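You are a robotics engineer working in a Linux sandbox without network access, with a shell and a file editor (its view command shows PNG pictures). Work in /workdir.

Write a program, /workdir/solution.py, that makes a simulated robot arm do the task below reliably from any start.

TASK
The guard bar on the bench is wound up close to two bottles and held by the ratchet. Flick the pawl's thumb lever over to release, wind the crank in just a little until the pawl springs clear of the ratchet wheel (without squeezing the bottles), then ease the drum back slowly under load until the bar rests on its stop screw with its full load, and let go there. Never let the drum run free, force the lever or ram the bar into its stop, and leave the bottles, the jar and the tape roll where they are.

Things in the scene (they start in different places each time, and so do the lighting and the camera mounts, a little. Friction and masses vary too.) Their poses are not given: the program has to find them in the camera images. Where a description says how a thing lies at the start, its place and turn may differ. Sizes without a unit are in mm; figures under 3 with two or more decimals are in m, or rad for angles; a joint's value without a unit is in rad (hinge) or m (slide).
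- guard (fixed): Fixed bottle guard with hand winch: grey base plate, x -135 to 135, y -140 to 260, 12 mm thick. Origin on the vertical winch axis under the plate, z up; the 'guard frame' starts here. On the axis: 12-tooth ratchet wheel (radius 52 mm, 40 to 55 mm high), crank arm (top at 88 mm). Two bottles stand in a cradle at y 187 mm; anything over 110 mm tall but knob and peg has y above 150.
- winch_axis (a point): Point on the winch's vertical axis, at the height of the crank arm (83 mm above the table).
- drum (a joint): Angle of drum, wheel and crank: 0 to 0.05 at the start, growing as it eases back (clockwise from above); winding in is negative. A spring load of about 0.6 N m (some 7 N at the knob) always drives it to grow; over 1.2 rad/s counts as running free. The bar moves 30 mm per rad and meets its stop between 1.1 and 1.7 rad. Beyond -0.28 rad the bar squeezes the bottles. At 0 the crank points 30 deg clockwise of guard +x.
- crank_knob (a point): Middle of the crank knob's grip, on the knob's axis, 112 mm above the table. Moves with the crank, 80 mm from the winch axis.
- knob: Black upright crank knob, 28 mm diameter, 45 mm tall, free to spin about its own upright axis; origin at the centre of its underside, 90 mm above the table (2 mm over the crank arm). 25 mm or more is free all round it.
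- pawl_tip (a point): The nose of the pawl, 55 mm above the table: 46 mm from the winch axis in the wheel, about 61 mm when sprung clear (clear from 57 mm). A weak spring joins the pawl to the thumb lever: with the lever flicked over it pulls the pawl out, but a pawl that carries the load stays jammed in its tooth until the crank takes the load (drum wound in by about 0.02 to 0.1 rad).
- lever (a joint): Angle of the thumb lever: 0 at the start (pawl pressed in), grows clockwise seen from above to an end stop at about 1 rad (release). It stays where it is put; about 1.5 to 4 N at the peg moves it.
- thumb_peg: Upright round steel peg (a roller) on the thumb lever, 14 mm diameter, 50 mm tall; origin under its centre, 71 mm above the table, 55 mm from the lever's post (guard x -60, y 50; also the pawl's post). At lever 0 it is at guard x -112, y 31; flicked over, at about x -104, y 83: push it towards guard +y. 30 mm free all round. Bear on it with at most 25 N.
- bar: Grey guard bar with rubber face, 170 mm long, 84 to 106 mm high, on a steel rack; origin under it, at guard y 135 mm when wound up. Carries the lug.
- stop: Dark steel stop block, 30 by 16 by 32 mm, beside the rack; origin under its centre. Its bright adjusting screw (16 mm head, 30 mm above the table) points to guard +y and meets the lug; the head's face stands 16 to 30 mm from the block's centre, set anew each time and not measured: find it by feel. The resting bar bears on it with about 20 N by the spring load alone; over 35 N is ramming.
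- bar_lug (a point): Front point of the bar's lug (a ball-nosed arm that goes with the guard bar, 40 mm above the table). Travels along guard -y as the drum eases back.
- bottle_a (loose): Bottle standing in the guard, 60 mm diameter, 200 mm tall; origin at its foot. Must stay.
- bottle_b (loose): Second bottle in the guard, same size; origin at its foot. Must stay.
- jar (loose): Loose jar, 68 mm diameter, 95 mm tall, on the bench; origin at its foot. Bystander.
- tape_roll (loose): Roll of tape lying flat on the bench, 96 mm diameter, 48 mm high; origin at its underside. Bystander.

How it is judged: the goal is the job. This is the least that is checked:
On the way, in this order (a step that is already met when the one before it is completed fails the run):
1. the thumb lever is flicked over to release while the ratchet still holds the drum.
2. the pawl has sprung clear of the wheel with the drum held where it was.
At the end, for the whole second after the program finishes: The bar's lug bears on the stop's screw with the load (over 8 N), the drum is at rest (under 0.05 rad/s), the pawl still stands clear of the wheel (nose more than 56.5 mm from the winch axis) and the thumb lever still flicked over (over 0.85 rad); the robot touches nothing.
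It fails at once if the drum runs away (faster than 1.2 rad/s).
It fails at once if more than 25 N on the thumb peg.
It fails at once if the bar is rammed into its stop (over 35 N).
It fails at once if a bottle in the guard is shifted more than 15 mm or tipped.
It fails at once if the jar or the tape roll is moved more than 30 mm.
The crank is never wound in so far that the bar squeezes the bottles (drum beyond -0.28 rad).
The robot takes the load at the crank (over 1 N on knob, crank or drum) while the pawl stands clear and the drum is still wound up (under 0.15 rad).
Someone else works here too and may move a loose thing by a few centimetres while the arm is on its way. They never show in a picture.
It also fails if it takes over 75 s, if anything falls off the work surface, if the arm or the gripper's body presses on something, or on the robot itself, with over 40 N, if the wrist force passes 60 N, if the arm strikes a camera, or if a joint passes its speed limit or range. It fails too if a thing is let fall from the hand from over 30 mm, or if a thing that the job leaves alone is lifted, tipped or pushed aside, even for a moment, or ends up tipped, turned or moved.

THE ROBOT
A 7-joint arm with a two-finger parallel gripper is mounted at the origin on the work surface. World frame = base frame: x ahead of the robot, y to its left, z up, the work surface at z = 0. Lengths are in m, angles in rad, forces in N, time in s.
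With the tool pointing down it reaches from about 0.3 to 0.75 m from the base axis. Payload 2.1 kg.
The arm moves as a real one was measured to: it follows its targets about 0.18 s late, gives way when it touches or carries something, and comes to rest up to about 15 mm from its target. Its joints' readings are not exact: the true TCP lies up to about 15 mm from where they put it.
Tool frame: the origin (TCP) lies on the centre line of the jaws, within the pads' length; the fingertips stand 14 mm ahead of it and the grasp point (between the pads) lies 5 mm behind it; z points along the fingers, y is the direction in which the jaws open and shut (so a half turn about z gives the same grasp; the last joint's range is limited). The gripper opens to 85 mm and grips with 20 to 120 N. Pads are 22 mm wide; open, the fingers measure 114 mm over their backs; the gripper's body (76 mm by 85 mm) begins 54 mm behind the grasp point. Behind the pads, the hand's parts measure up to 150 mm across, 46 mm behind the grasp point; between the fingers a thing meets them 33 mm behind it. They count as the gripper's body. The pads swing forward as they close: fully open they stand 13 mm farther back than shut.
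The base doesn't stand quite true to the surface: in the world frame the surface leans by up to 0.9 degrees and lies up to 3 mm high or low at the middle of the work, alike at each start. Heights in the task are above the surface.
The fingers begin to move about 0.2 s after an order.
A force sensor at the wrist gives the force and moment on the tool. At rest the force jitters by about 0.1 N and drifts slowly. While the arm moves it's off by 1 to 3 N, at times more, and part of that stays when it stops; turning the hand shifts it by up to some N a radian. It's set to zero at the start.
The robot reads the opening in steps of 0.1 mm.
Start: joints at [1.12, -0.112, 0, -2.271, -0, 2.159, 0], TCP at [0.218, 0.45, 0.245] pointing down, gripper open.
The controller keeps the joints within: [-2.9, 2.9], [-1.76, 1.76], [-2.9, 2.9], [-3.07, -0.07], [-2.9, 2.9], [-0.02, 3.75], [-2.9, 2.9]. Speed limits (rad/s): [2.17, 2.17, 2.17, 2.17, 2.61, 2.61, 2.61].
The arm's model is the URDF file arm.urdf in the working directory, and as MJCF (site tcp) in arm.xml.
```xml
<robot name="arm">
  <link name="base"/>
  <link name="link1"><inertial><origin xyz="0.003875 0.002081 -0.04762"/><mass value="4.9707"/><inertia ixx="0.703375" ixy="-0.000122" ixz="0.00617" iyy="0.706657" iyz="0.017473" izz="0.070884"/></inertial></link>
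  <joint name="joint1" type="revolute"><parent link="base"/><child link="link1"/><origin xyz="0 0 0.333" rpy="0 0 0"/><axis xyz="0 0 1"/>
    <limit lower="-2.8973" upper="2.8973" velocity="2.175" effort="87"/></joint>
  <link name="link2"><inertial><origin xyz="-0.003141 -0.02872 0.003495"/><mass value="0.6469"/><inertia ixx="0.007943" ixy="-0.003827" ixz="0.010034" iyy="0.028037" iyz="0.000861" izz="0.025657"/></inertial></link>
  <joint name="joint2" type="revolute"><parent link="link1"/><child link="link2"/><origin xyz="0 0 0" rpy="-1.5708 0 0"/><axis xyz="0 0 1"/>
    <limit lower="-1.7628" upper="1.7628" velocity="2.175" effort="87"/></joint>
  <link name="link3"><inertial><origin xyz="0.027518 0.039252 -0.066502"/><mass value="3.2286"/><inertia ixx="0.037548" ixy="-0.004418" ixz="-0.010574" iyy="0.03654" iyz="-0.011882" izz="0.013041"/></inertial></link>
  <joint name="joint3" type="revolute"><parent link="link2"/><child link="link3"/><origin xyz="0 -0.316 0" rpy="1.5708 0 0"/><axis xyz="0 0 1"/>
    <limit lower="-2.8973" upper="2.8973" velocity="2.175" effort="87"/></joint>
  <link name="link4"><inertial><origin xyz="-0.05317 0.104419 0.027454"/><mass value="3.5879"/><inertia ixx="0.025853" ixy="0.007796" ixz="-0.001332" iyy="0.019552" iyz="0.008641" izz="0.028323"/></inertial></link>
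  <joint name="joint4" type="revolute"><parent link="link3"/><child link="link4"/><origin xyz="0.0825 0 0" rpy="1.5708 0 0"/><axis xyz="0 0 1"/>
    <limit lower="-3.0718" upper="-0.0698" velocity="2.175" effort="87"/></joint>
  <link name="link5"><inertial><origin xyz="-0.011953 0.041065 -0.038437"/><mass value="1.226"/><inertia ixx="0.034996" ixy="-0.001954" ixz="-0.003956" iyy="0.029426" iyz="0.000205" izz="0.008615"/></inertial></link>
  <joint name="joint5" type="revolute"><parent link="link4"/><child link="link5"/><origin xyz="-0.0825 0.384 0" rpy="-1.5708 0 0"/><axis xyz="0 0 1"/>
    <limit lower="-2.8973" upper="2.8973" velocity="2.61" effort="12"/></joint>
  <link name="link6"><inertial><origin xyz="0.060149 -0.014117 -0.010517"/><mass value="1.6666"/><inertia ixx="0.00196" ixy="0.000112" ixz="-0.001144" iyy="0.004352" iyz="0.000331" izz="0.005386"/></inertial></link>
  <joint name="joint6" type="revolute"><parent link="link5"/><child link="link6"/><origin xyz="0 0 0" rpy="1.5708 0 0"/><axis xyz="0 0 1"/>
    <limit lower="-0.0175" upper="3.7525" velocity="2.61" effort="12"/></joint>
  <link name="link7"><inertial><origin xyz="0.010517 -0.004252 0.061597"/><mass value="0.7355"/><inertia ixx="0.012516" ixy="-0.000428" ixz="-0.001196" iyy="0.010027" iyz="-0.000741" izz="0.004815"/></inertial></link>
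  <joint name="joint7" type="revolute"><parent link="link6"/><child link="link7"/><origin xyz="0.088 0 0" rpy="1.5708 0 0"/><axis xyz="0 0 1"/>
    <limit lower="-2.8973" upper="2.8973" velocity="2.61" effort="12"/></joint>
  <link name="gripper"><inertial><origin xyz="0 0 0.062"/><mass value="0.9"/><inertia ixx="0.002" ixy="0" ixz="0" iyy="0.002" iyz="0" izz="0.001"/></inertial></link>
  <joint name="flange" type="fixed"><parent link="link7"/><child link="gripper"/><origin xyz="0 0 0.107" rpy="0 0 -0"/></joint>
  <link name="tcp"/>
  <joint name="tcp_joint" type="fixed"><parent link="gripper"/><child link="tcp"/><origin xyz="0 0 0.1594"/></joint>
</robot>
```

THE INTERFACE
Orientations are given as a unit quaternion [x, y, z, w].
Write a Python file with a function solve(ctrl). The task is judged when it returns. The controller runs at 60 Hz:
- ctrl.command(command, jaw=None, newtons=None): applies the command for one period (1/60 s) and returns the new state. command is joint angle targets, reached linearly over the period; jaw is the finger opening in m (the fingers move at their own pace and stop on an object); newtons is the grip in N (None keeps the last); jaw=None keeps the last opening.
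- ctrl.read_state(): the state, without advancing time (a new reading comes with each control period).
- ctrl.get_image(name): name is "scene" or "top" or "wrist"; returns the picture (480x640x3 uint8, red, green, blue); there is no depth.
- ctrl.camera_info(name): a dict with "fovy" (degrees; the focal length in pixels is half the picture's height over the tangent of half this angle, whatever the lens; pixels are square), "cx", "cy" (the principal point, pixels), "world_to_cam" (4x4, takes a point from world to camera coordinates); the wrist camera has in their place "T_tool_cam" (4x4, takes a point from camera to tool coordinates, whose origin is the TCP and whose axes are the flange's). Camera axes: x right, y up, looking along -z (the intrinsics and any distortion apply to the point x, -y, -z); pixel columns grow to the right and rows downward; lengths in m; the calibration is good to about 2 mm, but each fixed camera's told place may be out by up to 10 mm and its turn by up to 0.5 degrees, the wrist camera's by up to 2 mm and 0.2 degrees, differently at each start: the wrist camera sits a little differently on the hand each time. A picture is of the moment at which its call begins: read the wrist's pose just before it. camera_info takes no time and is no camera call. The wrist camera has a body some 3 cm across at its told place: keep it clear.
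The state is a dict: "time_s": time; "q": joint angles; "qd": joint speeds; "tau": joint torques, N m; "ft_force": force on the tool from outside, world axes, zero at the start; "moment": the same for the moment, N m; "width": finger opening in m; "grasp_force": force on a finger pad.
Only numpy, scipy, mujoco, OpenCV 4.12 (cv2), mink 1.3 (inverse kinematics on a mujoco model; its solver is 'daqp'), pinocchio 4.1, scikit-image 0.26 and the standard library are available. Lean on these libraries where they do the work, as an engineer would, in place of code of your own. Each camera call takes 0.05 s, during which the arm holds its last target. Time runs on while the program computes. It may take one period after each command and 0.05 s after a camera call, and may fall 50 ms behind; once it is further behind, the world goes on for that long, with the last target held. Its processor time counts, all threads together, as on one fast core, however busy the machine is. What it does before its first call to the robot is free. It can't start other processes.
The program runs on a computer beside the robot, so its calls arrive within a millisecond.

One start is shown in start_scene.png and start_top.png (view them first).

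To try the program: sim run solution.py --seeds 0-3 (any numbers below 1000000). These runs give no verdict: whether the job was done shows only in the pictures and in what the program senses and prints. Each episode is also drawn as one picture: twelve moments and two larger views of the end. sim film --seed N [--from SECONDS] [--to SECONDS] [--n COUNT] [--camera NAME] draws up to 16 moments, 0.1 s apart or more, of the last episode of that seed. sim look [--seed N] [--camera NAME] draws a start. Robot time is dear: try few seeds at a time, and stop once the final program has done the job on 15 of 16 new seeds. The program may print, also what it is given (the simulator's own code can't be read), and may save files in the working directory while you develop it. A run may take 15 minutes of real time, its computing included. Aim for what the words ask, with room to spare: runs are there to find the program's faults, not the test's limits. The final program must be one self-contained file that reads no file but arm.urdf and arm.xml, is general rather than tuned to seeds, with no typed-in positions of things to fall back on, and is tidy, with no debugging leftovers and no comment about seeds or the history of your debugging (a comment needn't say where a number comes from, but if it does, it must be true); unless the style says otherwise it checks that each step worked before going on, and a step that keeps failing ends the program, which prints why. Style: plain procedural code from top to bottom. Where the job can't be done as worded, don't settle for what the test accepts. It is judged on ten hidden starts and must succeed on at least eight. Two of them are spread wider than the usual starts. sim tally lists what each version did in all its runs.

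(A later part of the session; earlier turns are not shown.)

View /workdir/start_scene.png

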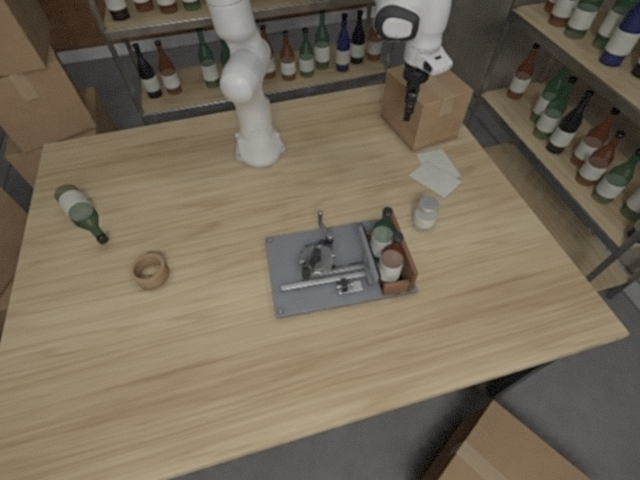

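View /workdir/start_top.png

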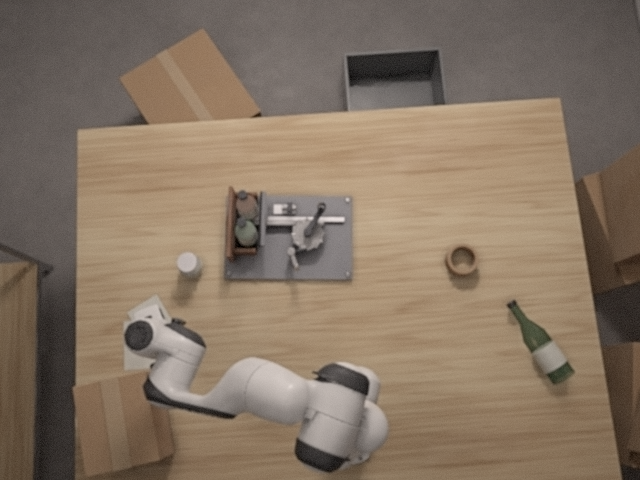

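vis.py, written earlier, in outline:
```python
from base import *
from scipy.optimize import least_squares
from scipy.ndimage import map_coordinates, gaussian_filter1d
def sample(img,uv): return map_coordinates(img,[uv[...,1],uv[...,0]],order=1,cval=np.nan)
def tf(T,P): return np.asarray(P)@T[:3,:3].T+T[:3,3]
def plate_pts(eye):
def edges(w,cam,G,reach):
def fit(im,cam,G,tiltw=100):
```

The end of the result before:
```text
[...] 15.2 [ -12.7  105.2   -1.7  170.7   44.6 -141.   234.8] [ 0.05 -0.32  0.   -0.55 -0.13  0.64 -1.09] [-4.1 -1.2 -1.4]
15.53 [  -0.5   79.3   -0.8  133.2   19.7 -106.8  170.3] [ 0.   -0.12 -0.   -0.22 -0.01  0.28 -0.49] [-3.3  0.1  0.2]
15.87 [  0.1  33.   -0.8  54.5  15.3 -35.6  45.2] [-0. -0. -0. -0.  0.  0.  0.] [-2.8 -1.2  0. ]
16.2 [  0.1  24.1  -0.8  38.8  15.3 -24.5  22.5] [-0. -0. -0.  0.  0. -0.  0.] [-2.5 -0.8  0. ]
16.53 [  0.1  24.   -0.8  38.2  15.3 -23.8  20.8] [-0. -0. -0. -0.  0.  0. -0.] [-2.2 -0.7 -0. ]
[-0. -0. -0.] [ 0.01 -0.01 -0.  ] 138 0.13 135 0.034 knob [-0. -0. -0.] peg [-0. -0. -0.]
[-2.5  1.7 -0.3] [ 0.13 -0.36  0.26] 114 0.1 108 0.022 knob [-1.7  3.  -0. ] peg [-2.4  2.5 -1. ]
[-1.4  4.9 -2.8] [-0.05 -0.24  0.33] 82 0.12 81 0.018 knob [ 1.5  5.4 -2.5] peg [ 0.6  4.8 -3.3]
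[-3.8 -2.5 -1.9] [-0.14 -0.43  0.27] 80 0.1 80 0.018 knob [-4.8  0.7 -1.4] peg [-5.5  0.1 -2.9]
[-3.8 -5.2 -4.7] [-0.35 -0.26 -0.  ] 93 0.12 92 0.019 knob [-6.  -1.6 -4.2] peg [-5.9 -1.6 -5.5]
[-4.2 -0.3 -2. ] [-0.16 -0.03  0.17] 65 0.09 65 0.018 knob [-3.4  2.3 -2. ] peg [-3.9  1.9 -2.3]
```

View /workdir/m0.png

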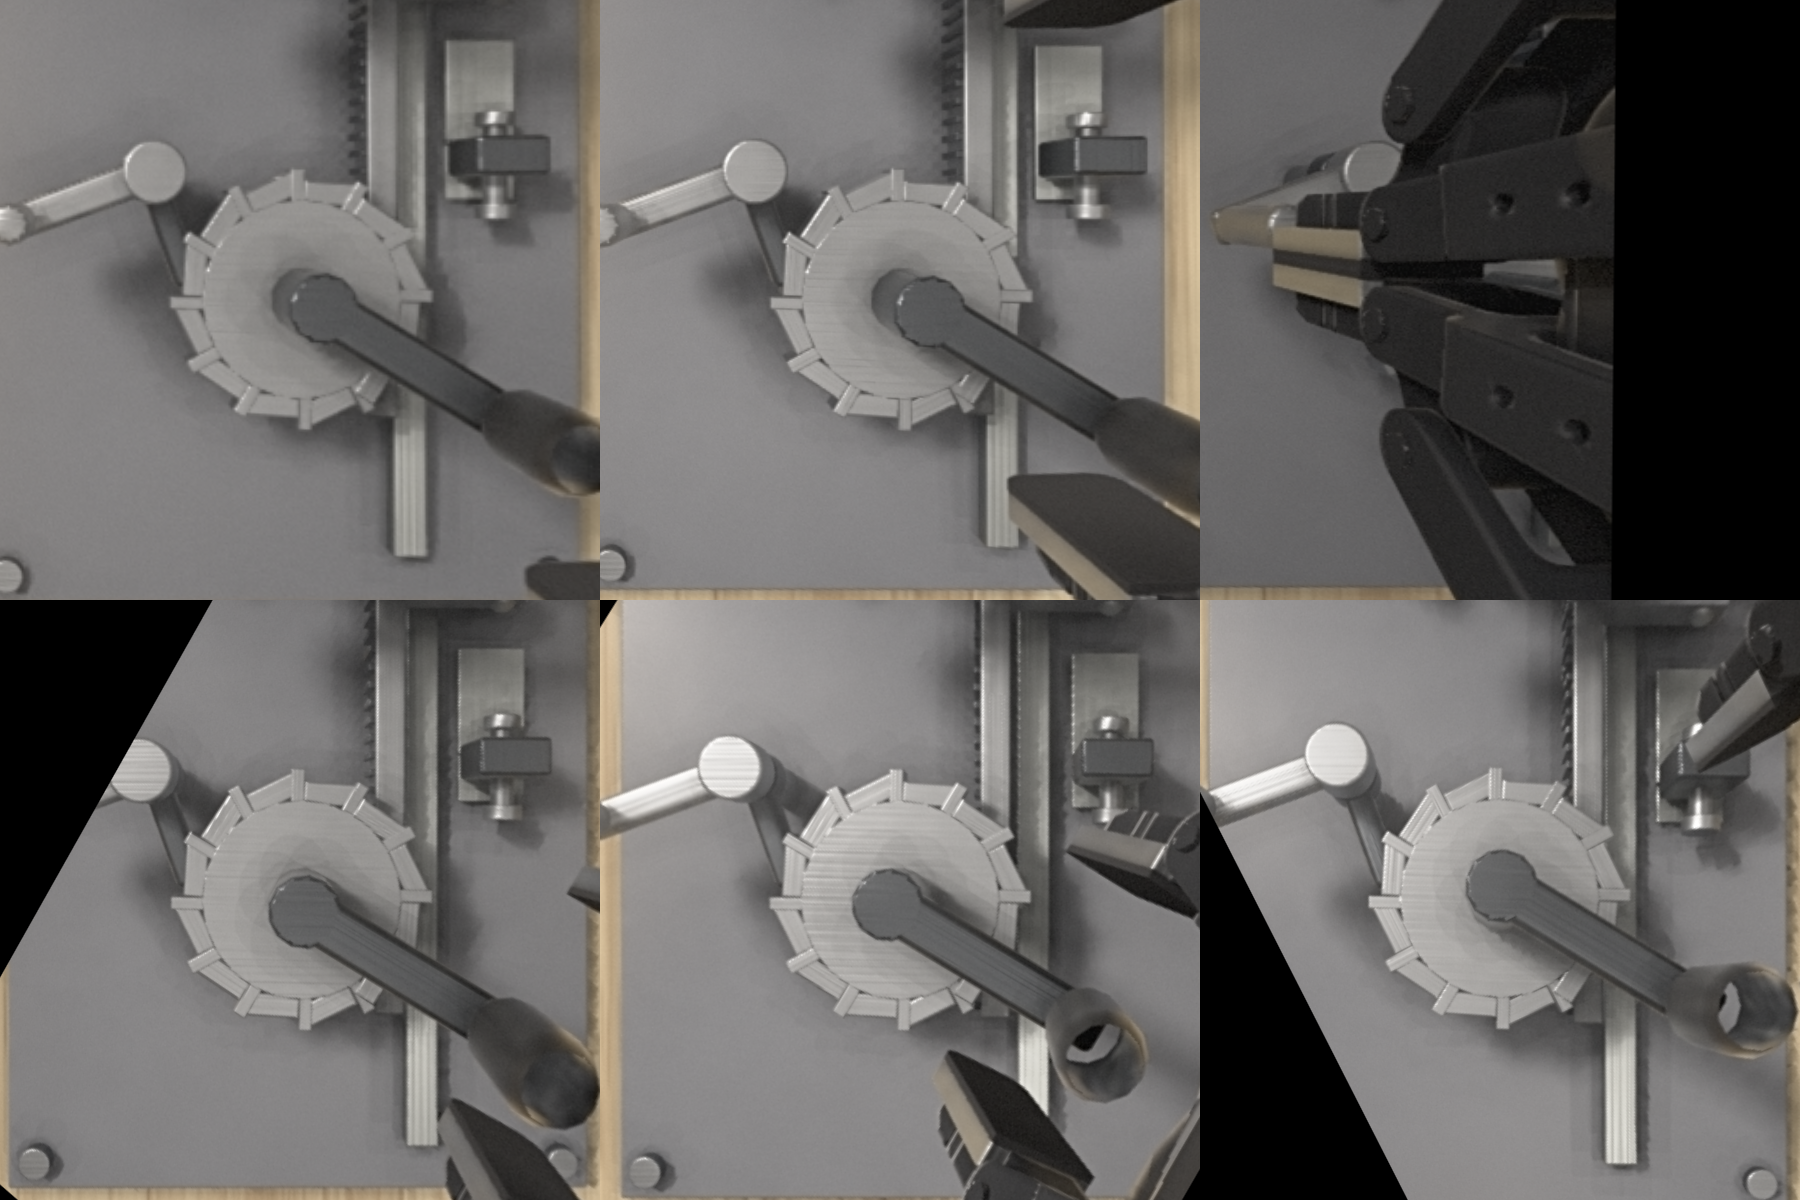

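```bash
cd /workdir; cat > t3.py <<'E'
from vis import *
import glob
out=[]
for k,f in enumerate(sorted(glob.glob('d/p1*'))):
    D=pickle.load(open(f,'rb'));G0=None
    for j,(s,info,im) in enumerate(D['shots']):
        cam=camera(info,s['q'])
        if G0 is None: G0=fit(im,cam,D['G'],20)[0]
        G=fit(im,cam,G0,20)[0]
        if j==3: o=plan(im,cam,G@pose([0,0,0],rz(-np.pi/6))@pose([.03,0,0],np.eye(3)),.088,.06,.0002);c=150
        elif j==1: o=plan(im,cam,G@pose([-.06,.05,0],rz(np.radians(200)))@pose([.03,0,0],np.eye(3)),.071,.06,.0002);c=150
        else: continue
        o=o[...,::-1].copy()
        for i in range(0,600,50): o[i,::4]=(0,255,255);o[::4,i]=(0,255,255)
        cv2.circle(o,(150,300),3,(0,0,255),-1)
        out.append(o)
cv2.imwrite('m.png',np.vstack([np.hstack(out[:2]),np.hstack(out[2:])]))
D=pickle.load(open(sorted(glob.glob('d/p0*'))[0],'rb'))
for i in [1,2,3,4,5,6,8,9,10,11,12,13]:
    G,v=coarse(cv2.imread(f'pics/look_{i}.png')[...,::-1],camera(D['top'][0]));print(G[:2,3].round(2),np.degrees(np.arctan2(G[1,0],G[0,0])).round(),round(v,3))
E
python t3.py
```

View /workdir/m.png

```text
[ 0.57 -0.01] 0.0 0.14
[ 0.55 -0.02] -32.0 0.14
[ 0.55 -0.04] -16.0 0.119
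[ 0.53 -0.04] -20.0 0.129
[0.57 0.12] 20.0 0.132
[0.58 0.01] 0.0 0.132
[0.58 0.01] -32.0 0.128
[0.56 0.04] 16.0 0.131
[0.59 0.  ] 4.0 0.123
[ 0.56 -0.05] -28.0 0.122
[ 0.55 -0.09] -24.0 0.133
[0.52 0.12] 0.0 0.13
```

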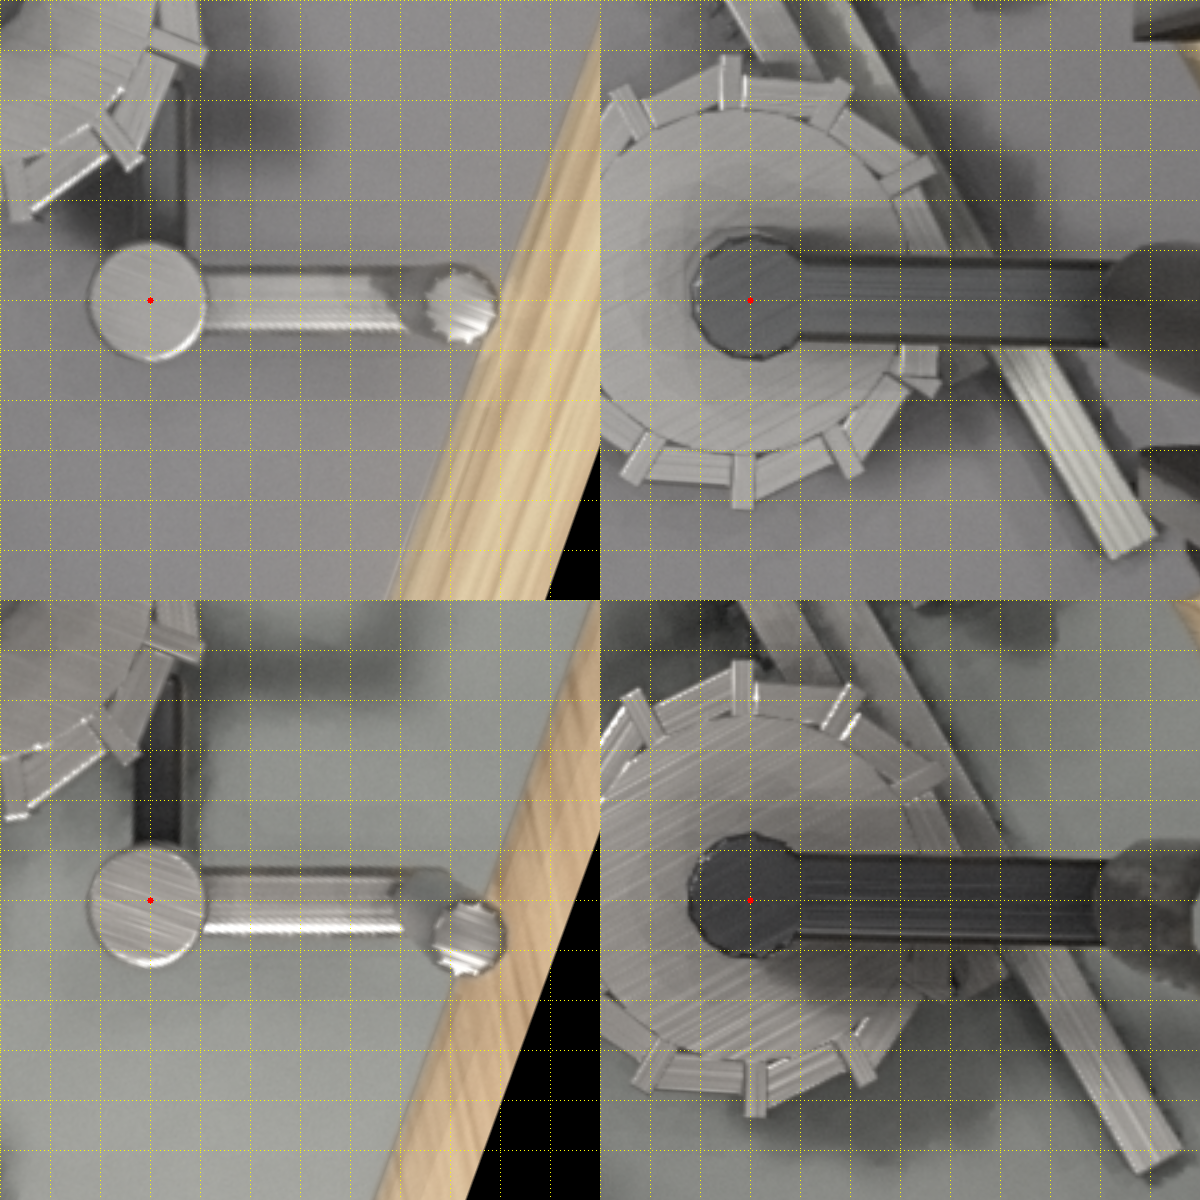

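```bash
cd /workdir; cat > solution.py <<'E'
"""Release the bottle guard's ratchet and ease its bar back onto the stop.

Neither the thumb peg nor the crank knob is gripped. Each stands between partly open jaws and
bears on one pad, so the hand can hold the spring load but cannot drive the bar into its stop.
The wrist camera finds the guard afresh near each contact and follows the crank as it turns.
"""
import cv2
import mink
import mujoco
import numpy as np
from scipy.ndimage import map_coordinates
from scipy.optimize import least_squares
from scipy.spatial.transform import Rotation, Slerp

# The guard, in its own frame (m, rad). Headings count anticlockwise from +x.
PLATE = np.array([[-0.135, -0.14], [0.135, -0.14], [0.135, 0.26], [-0.135, 0.26]])
PLATE_TOP = 0.012
CRANK_HEADING, CRANK_RADIUS, KNOB_RADIUS = np.radians(-30), 0.080, 0.014
CRANK_TOP, CRANK_BOTTOM, CRANK_HALF_WIDTH, HUB_RADIUS = 0.088, 0.078, 0.0085, 0.0123
LEVER_POST = np.array([-0.060, 0.050, 0.0])
LEVER_HEADING, LEVER_RADIUS, PEG_RADIUS = np.radians(200), 0.055, 0.007
LEVER_TOP, LEVER_HALF_WIDTH = 0.071, 0.006
STOP_EARLIEST, STOP_LATEST = 1.1, 1.7

# How the hand works it.
PEG_JAW, PEG_HEIGHT = 0.038, 0.108
KNOB_JAW, KNOB_HEIGHT = 0.056, 0.112
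HOVER_HEIGHT, TRAVEL_HEIGHT = 0.175, 0.32
LEVER_RATE, LEVER_OVER, LEVER_FORCE = 0.35, 0.92, 8.0
WIND_RATE, WIND_TARGETS = 0.10, (-0.12, -0.16, -0.19)
EASE_RATE, EASE_RATE_NEAR_STOP = 0.25, 0.15
PARTED_GAP = 0.004
BUMP_FORCE = 12.0

# The arm.
PERIOD = 1 / 60
ARM_LAG = 0.18
TRIM_GAIN, TRIM_LIMIT = 2.5, 0.08
WRIST_TURN_LIMIT = 2.65

MODEL = mujoco.MjModel.from_xml_path("arm.xml")
CONFIG = mink.Configuration(MODEL)
TCP_TASK = mink.FrameTask("tcp", "site", position_cost=1.0, orientation_cost=0.5, lm_damping=1e-3)
ELBOW_TASK = mink.PostureTask(MODEL, cost=[0, 0, 0.02, 0, 0, 0, 0])
ELBOW_TASK.set_target(np.zeros(7))
JOINT_LIMITS = [mink.ConfigurationLimit(MODEL, min_distance_from_limits=0.1)]


# ---------------------------------------------------------------- geometry

def frame(position, rotvec=(0, 0, 0)):
    T = np.eye(4)
    T[:3, :3] = Rotation.from_rotvec(rotvec).as_matrix()
    T[:3, 3] = position
    return T


def apply(T, points):
    return np.asarray(points) @ T[:3, :3].T + T[:3, 3]


def direction(heading):
    return np.stack([np.cos(heading), np.sin(heading), np.zeros_like(heading)], axis=-1)


def yaw_of(T):
    return np.arctan2(T[1, 0], T[0, 0])


def hand_pose(guard, point, heading=0.0):
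    """Tool pointing down at a point of the guard frame, its x axis along the heading."""
    return guard @ frame(point, (0, 0, heading)) @ frame((0, 0, 0), (np.pi, 0, 0))


def peg_pose(guard, lever, height=PEG_HEIGHT):
    """Tool pose at which the +y pad just touches the peg with the lever at this angle."""
    peg = LEVER_POST + LEVER_RADIUS * direction(LEVER_HEADING - lever) + (0, 0, height)
    return hand_pose(guard, peg) @ frame((0, PEG_RADIUS - PEG_JAW / 2, 0))


def knob_pose(guard, drum, height=KNOB_HEIGHT):
    """Tool pose at which the +y pad just touches the knob with the drum at this angle.

    The pad faces along the knob's path as far as the last joint's range allows.
    """
    knob = CRANK_RADIUS * direction(CRANK_HEADING - drum) + (0, 0, height)
    x, y, _ = apply(guard, knob)
    heading = max(CRANK_HEADING - drum, np.arctan2(y, x) - WRIST_TURN_LIMIT - yaw_of(guard))
    return hand_pose(guard, knob, heading) @ frame((0, KNOB_RADIUS - KNOB_JAW / 2, 0))


# ---------------------------------------------------------------- motion

def tcp_pose(q):
    CONFIG.update(q)
    return CONFIG.get_transform_frame_to_world("tcp", "site").as_matrix()


def step(arm, target, jaw=None):
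    """Follow a tool pose for one period; an integral trim takes out friction and sag."""
    CONFIG.update(arm["q"])
    TCP_TASK.set_target(mink.SE3.from_matrix(target))
    for _ in range(2):
        dq = mink.solve_ik(CONFIG, [TCP_TASK, ELBOW_TASK], 1.0, "daqp", 1e-6, limits=JOINT_LIMITS)
        CONFIG.integrate_inplace(dq, 1.0)
    arm["q"] = CONFIG.q
    state = arm["ctrl"].command(arm["q"] + arm["trim"], jaw=jaw)
    dt = min(state["time_s"] - arm["time"], 0.1)
    arm["time"] = state["time_s"]
    arm["q_due"] += (arm["q"] - arm["q_due"]) * (1 - np.exp(-dt / ARM_LAG))
    trim = arm["trim"] + TRIM_GAIN * dt * (arm["q_due"] - state["q"])
    arm["trim"] = np.clip(trim, -TRIM_LIMIT, TRIM_LIMIT)
    arm["force"] += 0.25 * (state["ft_force"] - arm["force"])


def move(arm, target, speed=0.2, jaw=None, settle=0.4, bump=np.inf):
    """Straight move at a mean speed. Returns False, cut short, if the force changes by `bump`."""
    start, force = tcp_pose(arm["q"]), arm["force"].copy()
    ends = Rotation.from_matrix([start[:3, :3], target[:3, :3]])
    turn = Slerp([0, 1], ends)
    shift = target[:3, 3] - start[:3, 3]
    duration = max(0.5, np.linalg.norm(shift) / speed, (ends[0].inv() * ends[1]).magnitude() / 0.8)
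    for t in np.arange(PERIOD, duration + settle + PERIOD, PERIOD):
        u = (1 - np.cos(np.pi * min(t / duration, 1))) / 2
        step(arm, frame(start[:3, 3] + u * shift, turn(u).as_rotvec()), jaw)
        if np.linalg.norm(arm["force"] - force) > bump:
            return False
    return True


def lift(arm, height, speed=0.08):
    target = tcp_pose(arm["q"])
    target[2, 3] = height
    move(arm, target, speed, settle=0.1)


def pad_load(arm):
    """Wrist force along the tool's y axis: what the peg or the knob puts on the +y pad."""
    return arm["force"] @ tcp_pose(arm["q"])[:3, 1]


# ---------------------------------------------------------------- vision

def take_view(ctrl, name):
    """A picture as warmth (wood high, grey metal low) and log brightness, with its camera."""
    info = ctrl.camera_info(name)
    tool = tcp_pose(ctrl.read_state()["q"])
    rgb = cv2.GaussianBlur(ctrl.get_image(name).astype(np.float32), (0, 0), 1.0)
    to_cam = np.linalg.inv(tool @ info["T_tool_cam"]) if name == "wrist" else info["world_to_cam"]
    focal = rgb.shape[0] / 2 / np.tan(np.radians(info["fovy"]) / 2)
    lens = np.array([[focal, 0, -info["cx"]], [0, -focal, -info["cy"]], [0, 0, -1]])
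    red, blue = rgb[..., 0], rgb[..., 2]
    return {"warmth": (red - blue) / (red + blue + 10), "brightness": np.log(rgb[..., 1] + 10),
            "lens": lens, "to_cam": np.asarray(to_cam), "tool": tool}


def project(view, T, points):
    """Pixels of points given in the frame T."""
    rays = apply(view["to_cam"] @ T, points) @ view["lens"].T
    return rays[..., :2] / rays[..., 2:]


def sample(image, pixels):
    return map_coordinates(image, [pixels[..., 1], pixels[..., 0]], order=1, cval=np.nan)


def find_edges(view, channel, T, outline, reach, contrast):
    """Search across an upright body's outline for a rise of the channel from inside to outside.

    The outline is (points, outward normals, bottom, top) in the frame T. Returns the
    points that were found, the pixels where they were, and the search directions.
    """
    points, normals, bottom, top = outline
    eye = np.linalg.inv(view["to_cam"] @ T)[:3, 3]
    side_shows = np.sum((eye - points) * normals, axis=1) > 0
    points = np.column_stack([points[:, :2], np.where(side_shows, bottom, top)])
    pixels = project(view, T, points)
    along = project(view, T, points + 1e-3 * np.cross((0, 0, 1), normals)) - pixels
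    across = along[:, ::-1] * (-1, 1) / np.linalg.norm(along, axis=1, keepdims=True)
    offsets = np.arange(-reach - 2, reach + 2.1, 0.5)
    profiles = sample(view[channel], pixels[:, None] + across[:, None] * offsets[:, None])
    rise, offsets = np.nan_to_num(profiles[:, 8:] - profiles[:, :-8]), offsets[4:-4]
    peak = rise.max(axis=1, keepdims=True)
    near_peak = np.abs(offsets - offsets[rise.argmax(axis=1), None]) < 4
    weights = np.maximum(rise - 0.6 * peak, 0) * near_peak
    shift = weights @ offsets / (weights.sum(axis=1) + 1e-9)
    found = peak[:, 0] > contrast
    return points[found], (pixels + across * shift[:, None])[found], across[found]


def fit_outline(view, channel, outline, place, stiffness, reaches, contrast):
    """Find the parameters x for which the outline, in the frame place(x), lies on image edges.

    `stiffness` ties each parameter weakly to zero. Returns x and the points that fit.
    """
    x = np.zeros(len(stiffness))
    for reach in reaches:
        points, pixels, across = find_edges(view, channel, place(x), outline, reach, contrast)

        def misfit(x):
            errors = np.sum((project(view, place(x), points) - pixels) * across, axis=1)
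            return np.concatenate([errors, x * stiffness])

        x = least_squares(misfit, x, loss="soft_l1" if reach > 15 else "cauchy", x_scale=0.01,
                          xtol=1e-4, ftol=1e-4).x
    return x, points[np.abs(misfit(x)[:len(points)]) < 1.5]


def plate_outline():
    """The base plate's rim, less the corner that the cradle and the bottles hide."""
    points, normals = [], []
    for a, b in zip(PLATE, np.roll(PLATE, -1, axis=0)):
        for x, y in np.linspace(a, b, 50)[1:-1]:
            if y < 0.11 or x < -0.09:
                points.append((x, y, 0))
                normals.append(np.cross((*(b - a), 0), (0, 0, 1)) / np.linalg.norm(b - a))
    return np.array(points), np.array(normals), 0.0, PLATE_TOP


def crank_outline():
    """The hub and both flanks of a crank that points along +x."""
    normals = list(direction(np.radians(np.linspace(60, 300, 30))))
    points = [HUB_RADIUS * normal for normal in normals]
    for side in (-1, 1):
        for x in np.linspace(0.013, 0.058, 25):
            points.append((x, side * CRANK_HALF_WIDTH, 0))
            normals.append((0, side, 0))
    return np.array(points), np.array(normals), CRANK_BOTTOM, CRANK_TOP


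def search_guard(view):
    """Rough guard frame from a fixed camera: the best match of a grey plate ringed by wood."""
    cell = 0.005
    xs, ys = np.arange(0.0, 1.05, cell), np.arange(-0.7, 0.7, cell)
    bench = np.stack(np.meshgrid(xs, ys, [PLATE_TOP], indexing="ij"), axis=-1)[:, :, 0]
    plan = np.nan_to_num(sample(view["warmth"], project(view, np.eye(4), bench)))
    centre, half = PLATE.mean(axis=0), np.ptp(PLATE, axis=0) / 2
    u, v = np.mgrid[-56:57, -56:57] * cell
    best_score, best = 0.06, None
    for yaw in np.radians(np.arange(-180, 180, 4)):
        x, y = np.cos(yaw) * u + np.sin(yaw) * v, np.cos(yaw) * v - np.sin(yaw) * u
        outside = np.maximum(np.abs(x) - half[0], np.abs(y) - half[1])
        grey = (outside < 0) & ((y + centre[1] < 0.14) | (x + centre[0] < -0.08))
        wood = (outside > 0) & (outside < 0.035)
        scores = cv2.filter2D(plan, -1, wood / wood.sum() - grey / grey.sum())
        _, score, _, (j, i) = cv2.minMaxLoc(scores)
        if score > best_score:
            best_score, best = score, frame((xs[i], ys[j], 0), (0, 0, yaw)) @ frame((*-centre, 0))
    return best


def measure_guard(view, guard, reaches):
    """Guard frame refined on the plate's rim, or None if too little of the rim fits."""
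    def place(x):
        return guard @ frame(x[:3], x[3:])

    x, points = fit_outline(view, "warmth", plate_outline(), place, (20, 20, 20, 30, 30, 1),
                            reaches, 0.06)
    on_ends = np.isin(points[:, 1], PLATE[:, 1]).sum()
    return place(x) if min(on_ends, len(points) - on_ends) >= 12 else None


def measure_crank(view, guard, drum):
    """Guard frame moved onto the crank's hub, and the drum angle; None if the crank doesn't fit."""
    def place(x):
        return guard @ frame((x[0], x[1], 0), (0, 0, CRANK_HEADING - drum - x[2]))

    x, points = fit_outline(view, "brightness", crank_outline(), place, (20, 20, 1), (16, 4), 0.12)
    on_hub = np.sum(points[:, 0] < HUB_RADIUS)
    if on_hub < 12 or len(points) - on_hub < 20:
        return None
    return guard @ frame((x[0], x[1], 0)), drum + x[2]


def measure_lever(view, guard):
    """The lever angle at which both of its flanks lie along the strongest edges."""
    angles = np.arange(-0.2, 1.25, 0.01)
    along = direction(LEVER_HEADING - angles)[:, None]
    across = np.cross((0, 0, 1), along)
    spine = LEVER_POST + (0, 0, LEVER_TOP) + along * np.linspace(0.015, 0.044, 30)[:, None]
    score = np.zeros(len(angles))
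    for side in (-1, 1):
        inner, outer = (sample(view["brightness"], project(view, guard, spine + side * w * across))
                        for w in (LEVER_HALF_WIDTH - 0.001, LEVER_HALF_WIDTH + 0.001))
        score += np.abs(np.median(np.nan_to_num(inner - outer), axis=1))
    return angles[score.argmax()]


def look_at_guard(arm, guard, reaches=(35, 12, 5)):
    for _ in range(3):
        view = take_view(arm["ctrl"], "wrist")
        measured = measure_guard(view, guard, reaches)
        if measured is not None:
            return measured, view
    raise RuntimeError("the wrist camera cannot make out the guard's base plate")


def look_at_crank(arm, guard, drum):
    """Guard frame, drum angle, and the gap between the knob and the pad that holds it."""
    for _ in range(3):
        view = take_view(arm["ctrl"], "wrist")
        measured = measure_crank(view, guard, drum)
        if measured is not None:
            guard, drum = measured
            knob = CRANK_RADIUS * direction(CRANK_HEADING - drum) + (0, 0, KNOB_HEIGHT)
            knob_y = apply(np.linalg.inv(view["tool"]) @ guard, knob)[1]
            return guard, drum, KNOB_JAW / 2 - KNOB_RADIUS - knob_y
    raise RuntimeError("the wrist camera cannot make out the crank")


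# ---------------------------------------------------------------- the job

def find_guard(arm):
    for name in ("top", "scene"):
        guard = search_guard(take_view(arm["ctrl"], name))
        if guard is not None:
            break
    else:
        raise RuntimeError("no fixed camera shows the guard")
    lift(arm, TRAVEL_HEIGHT, speed=0.15)
    move(arm, hand_pose(guard, (0, 0.02, TRAVEL_HEIGHT)), jaw=0.085)
    return look_at_guard(arm, guard, reaches=(70, 35, 12, 5))[0]


def survey(arm, guard):
    """Look down on the whole mechanism; returns the guard frame and the lever angle."""
    move(arm, hand_pose(guard, (-0.02, 0.0, 0.23)), speed=0.12)
    guard, view = look_at_guard(arm, guard)
    return guard, measure_lever(view, guard)


def lower_around(arm, guard, pose_of, angle, jaw):
    """Bring the jaws down on both sides of the peg or the knob; returns the guard frame."""
    for _ in range(3):
        move(arm, pose_of(guard, angle, HOVER_HEIGHT), speed=0.12, jaw=jaw)
        guard, _ = look_at_guard(arm, guard)
        move(arm, pose_of(guard, angle, HOVER_HEIGHT - 0.015), speed=0.05, settle=0.2)
        if move(arm, pose_of(guard, angle), speed=0.04, bump=BUMP_FORCE):
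            return guard
        lift(arm, guard[2, 3] + HOVER_HEIGHT)
    raise RuntimeError("the fingers keep meeting something on the way down")


def flick_lever(arm, guard):
    """Push the peg along its arc until the lever's end stop is felt, and see that it stays."""
    lever = 0.0
    for _ in range(3):
        angle = lever - (PEG_JAW / 2 - PEG_RADIUS) / LEVER_RADIUS
        guard = lower_around(arm, guard, peg_pose, angle, PEG_JAW)
        unloaded = pad_load(arm)
        while angle < 1.25 and pad_load(arm) - unloaded < LEVER_FORCE:
            angle += LEVER_RATE * PERIOD * (1.0 if angle < 0.85 else 0.4)
            step(arm, peg_pose(guard, angle))
        move(arm, peg_pose(guard, min(angle, 1.0) - 0.2), speed=0.03, settle=0.2)
        lift(arm, guard[2, 3] + HOVER_HEIGHT)
        guard, lever = survey(arm, guard)
        print(f"lever at {lever:.2f} rad")
        if lever > LEVER_OVER:
            return guard
    raise RuntimeError("the thumb lever will not go over")


def turn_crank(arm, winch, rate):
    """Carry the pad along the knob's circle for a moment, then see where the crank is."""
    for _ in range(12):
        winch["pad"] += rate * PERIOD
        step(arm, knob_pose(winch["guard"], winch["pad"]))
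    seen, winch["drum"], winch["gap"] = look_at_crank(arm, winch["guard"], winch["drum"])
    winch["guard"][:3, 3] += 0.3 * (seen - winch["guard"])[:3, 3]
    print(f"#T {arm['time']:.2f} pad {winch['pad']:.3f} drum {winch['drum']:.3f} gap {winch['gap']*1000:.1f} load {pad_load(arm):.1f} gf {arm['ctrl'].read_state()['grasp_force']:.1f} w {arm['ctrl'].read_state()['width']:.4f}", (np.linalg.inv(knob_pose(seen,winch['drum']))@tcp_pose(arm['ctrl'].read_state()['q']))[:3,3].round(4)*1000)


def wind_in(arm, winch, target):
    """Take the load off the pawl by winding the drum in to the target angle."""
    while winch["drum"] > target:
        if winch["pad"] < target - 0.12:
            raise RuntimeError("the crank does not wind in")
        turn_crank(arm, winch, -WIND_RATE)
    for _ in range(2):
        turn_crank(arm, winch, 0.0)
    print(f"wound in to {winch['drum']:.2f} rad")


def ease_back(arm, winch):
    """Give way to the load until the knob stays behind and the pad is relieved of it."""
    touching = winch["gap"]
    while winch["gap"] < touching + PARTED_GAP:
        if winch["drum"] > STOP_LATEST + 0.2:
            raise RuntimeError("the bar has not met its stop")
        cruising = 0.15 < winch["drum"] < STOP_EARLIEST - 0.1
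        turn_crank(arm, winch, EASE_RATE if cruising else EASE_RATE_NEAR_STOP)
    print(f"drum at rest at {winch['drum']:.2f} rad")


def lower_bar(arm, guard):
    """Free the pawl and ease the bar onto its stop; returns the guard frame and the drum angle."""
    guard, drum, _ = look_at_crank(arm, guard, 0.025)
    pad = drum + (KNOB_JAW / 2 - KNOB_RADIUS) / CRANK_RADIUS
    guard = lower_around(arm, guard, knob_pose, pad, KNOB_JAW)
    winch = {"guard": guard, "pad": pad, "drum": drum}
    for target in WIND_TARGETS:
        wind_in(arm, winch, target)
        ease_back(arm, winch)
        if winch["drum"] > STOP_EARLIEST - 0.1:
            break
    else:
        raise RuntimeError("the pawl does not spring clear")
    move(arm, knob_pose(guard, winch["drum"] + 0.14), speed=0.02, settle=0.2)
    lift(arm, guard[2, 3] + HOVER_HEIGHT)
    return guard, winch["drum"]


def solve(ctrl):
    state = ctrl.read_state()
    arm = {"ctrl": ctrl, "time": state["time_s"], "q": np.array(state["q"]),
           "q_due": np.array(state["q"]), "trim": np.zeros(7), "force": np.zeros(3)}
    try:
        guard = find_guard(arm)
        guard = flick_lever(arm, guard)
        guard, drum = lower_bar(arm, guard)
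        guard, lever = survey(arm, guard)
        _, settled, _ = look_at_crank(arm, guard, drum)
        if abs(settled - drum) > 0.05 or lever < LEVER_OVER:
            raise RuntimeError(f"after letting go: drum {settled:.2f} rad, lever {lever:.2f} rad")
        print(f"done: bar on its stop at {settled:.2f} rad, lever at {lever:.2f} rad")
    except RuntimeError as reason:
        print(f"stopped: {reason}")
E
cat > rec.py <<'E'


import pickle, time as _time, types
_solve=solve
def solve(ctrl):
    log=[];shots=[];infos={}
    def command(q,jaw=None,newtons=None):
        s=ctrl.command(q,jaw=jaw,newtons=newtons);log.append((np.array(q),s));return s
    def get_image(n):
        s=ctrl.read_state();im=ctrl.get_image(n);shots.append((n,s,ctrl.camera_info(n),im));return im
    try: _solve(types.SimpleNamespace(command=command,get_image=get_image,read_state=ctrl.read_state,camera_info=ctrl.camera_info))
    finally:
        f=f'd/r_{_time.time():.2f}.pkl';print(f);pickle.dump((log,shots),open(f,'wb'))
E
cat > t4.py <<'E'
from solution import *
import pickle,glob,types,time
def mkview(n,s,info,im): return take_view(types.SimpleNamespace(camera_info=lambda n:info,read_state=lambda:s,get_image=lambda n:im),n)
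if __name__=='__main__':
  for f in sorted(glob.glob('d/p0*')):
    D=pickle.load(open(f,'rb'))
    for n in ('top','scene'): g=search_guard(mkview(n,D['s'],*D[n]));print(n,g[:3,3],yaw_of(g))
  for f in sorted(glob.glob('d/p1*')):
    D=pickle.load(open(f,'rb'));g=D['G']
    for j,(s,info,im) in enumerate(D['shots']):
        t=time.time();v=mkview('wrist',s,info,im);t1=time.time();G=measure_guard(v,g,(70,35,12,5) if j==0 else (35,12,5));t2=time.time()
        if j==0:g=G
        c=measure_crank(v,G,0.025);t3=time.time()
        print(j,G[:3,3].round(4),None if c is None else ((c[0]-G)[:2,3].round(4),round(c[1],3)),round(measure_lever(v,G),2),np.round([t1-t,t2-t1,t3-t2],3))
E
python t4.py
```

```text
top [ 0.55320484 -0.01588289  0.        ] -0.5585053606381853
scene [ 0.54320484 -0.00088289  0.        ] -0.5585053606381853
top [0.555 0.015 0.   ] 0.0
scene [ 0.57 -0.01  0.  ] 0.0
0 [ 0.5793 -0.0199  0.0072] (array([-0.0045,  0.0025]), np.float64(0.02)) 0.03 [0.006 0.023 0.006]
1 [ 0.578  -0.0168  0.0073] (array([-0.0055,  0.0027]), np.float64(0.008)) 0.02 [0.003 0.013 0.006]
2 [ 0.5791 -0.0113  0.0094] None -0.02 [0.003 0.013 0.007]
3 [ 0.5753 -0.0198  0.0062] (array([ 0.0002, -0.0004]), np.float64(0.016)) -0.2 [0.002 0.012 0.004]
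4 [ 0.5746 -0.022   0.0039] (array([-0.0006, -0.    ]), np.float64(0.023)) 0.02 [0.002 0.012 0.004]
5 [ 0.5768 -0.0189  0.0056] (array([-0.0009,  0.0009]), np.float64(0.021)) 0.03 [0.002 0.012 0.005]
0 [ 0.5582 -0.0278  0.0059] (array([ 0.0009, -0.0011]), np.float64(0.024)) 0.04 [0.003 0.018 0.004]
1 [ 0.5569 -0.0251  0.0056] (array([ 0.0018, -0.0011]), np.float64(0.026)) 0.05 [0.006 0.013 0.005]
2 [ 0.5596 -0.0229  0.0032] None 0.03 [0.002 0.013 0.005]
3 [ 0.554  -0.0283  0.0033] (array([-0.0007,  0.0008]), np.float64(0.021)) -0.2 [0.002 0.013 0.005]
4 [ 0.5523 -0.0302  0.0012] (array([-0.0003,  0.0007]), np.float64(0.019)) 0.03 [0.003 0.015 0.004]
5 [ 0.5544 -0.026   0.0036] (array([0.0001, 0.0015]), np.float64(0.023)) 0.03 [0.002 0.014 0.005]
```

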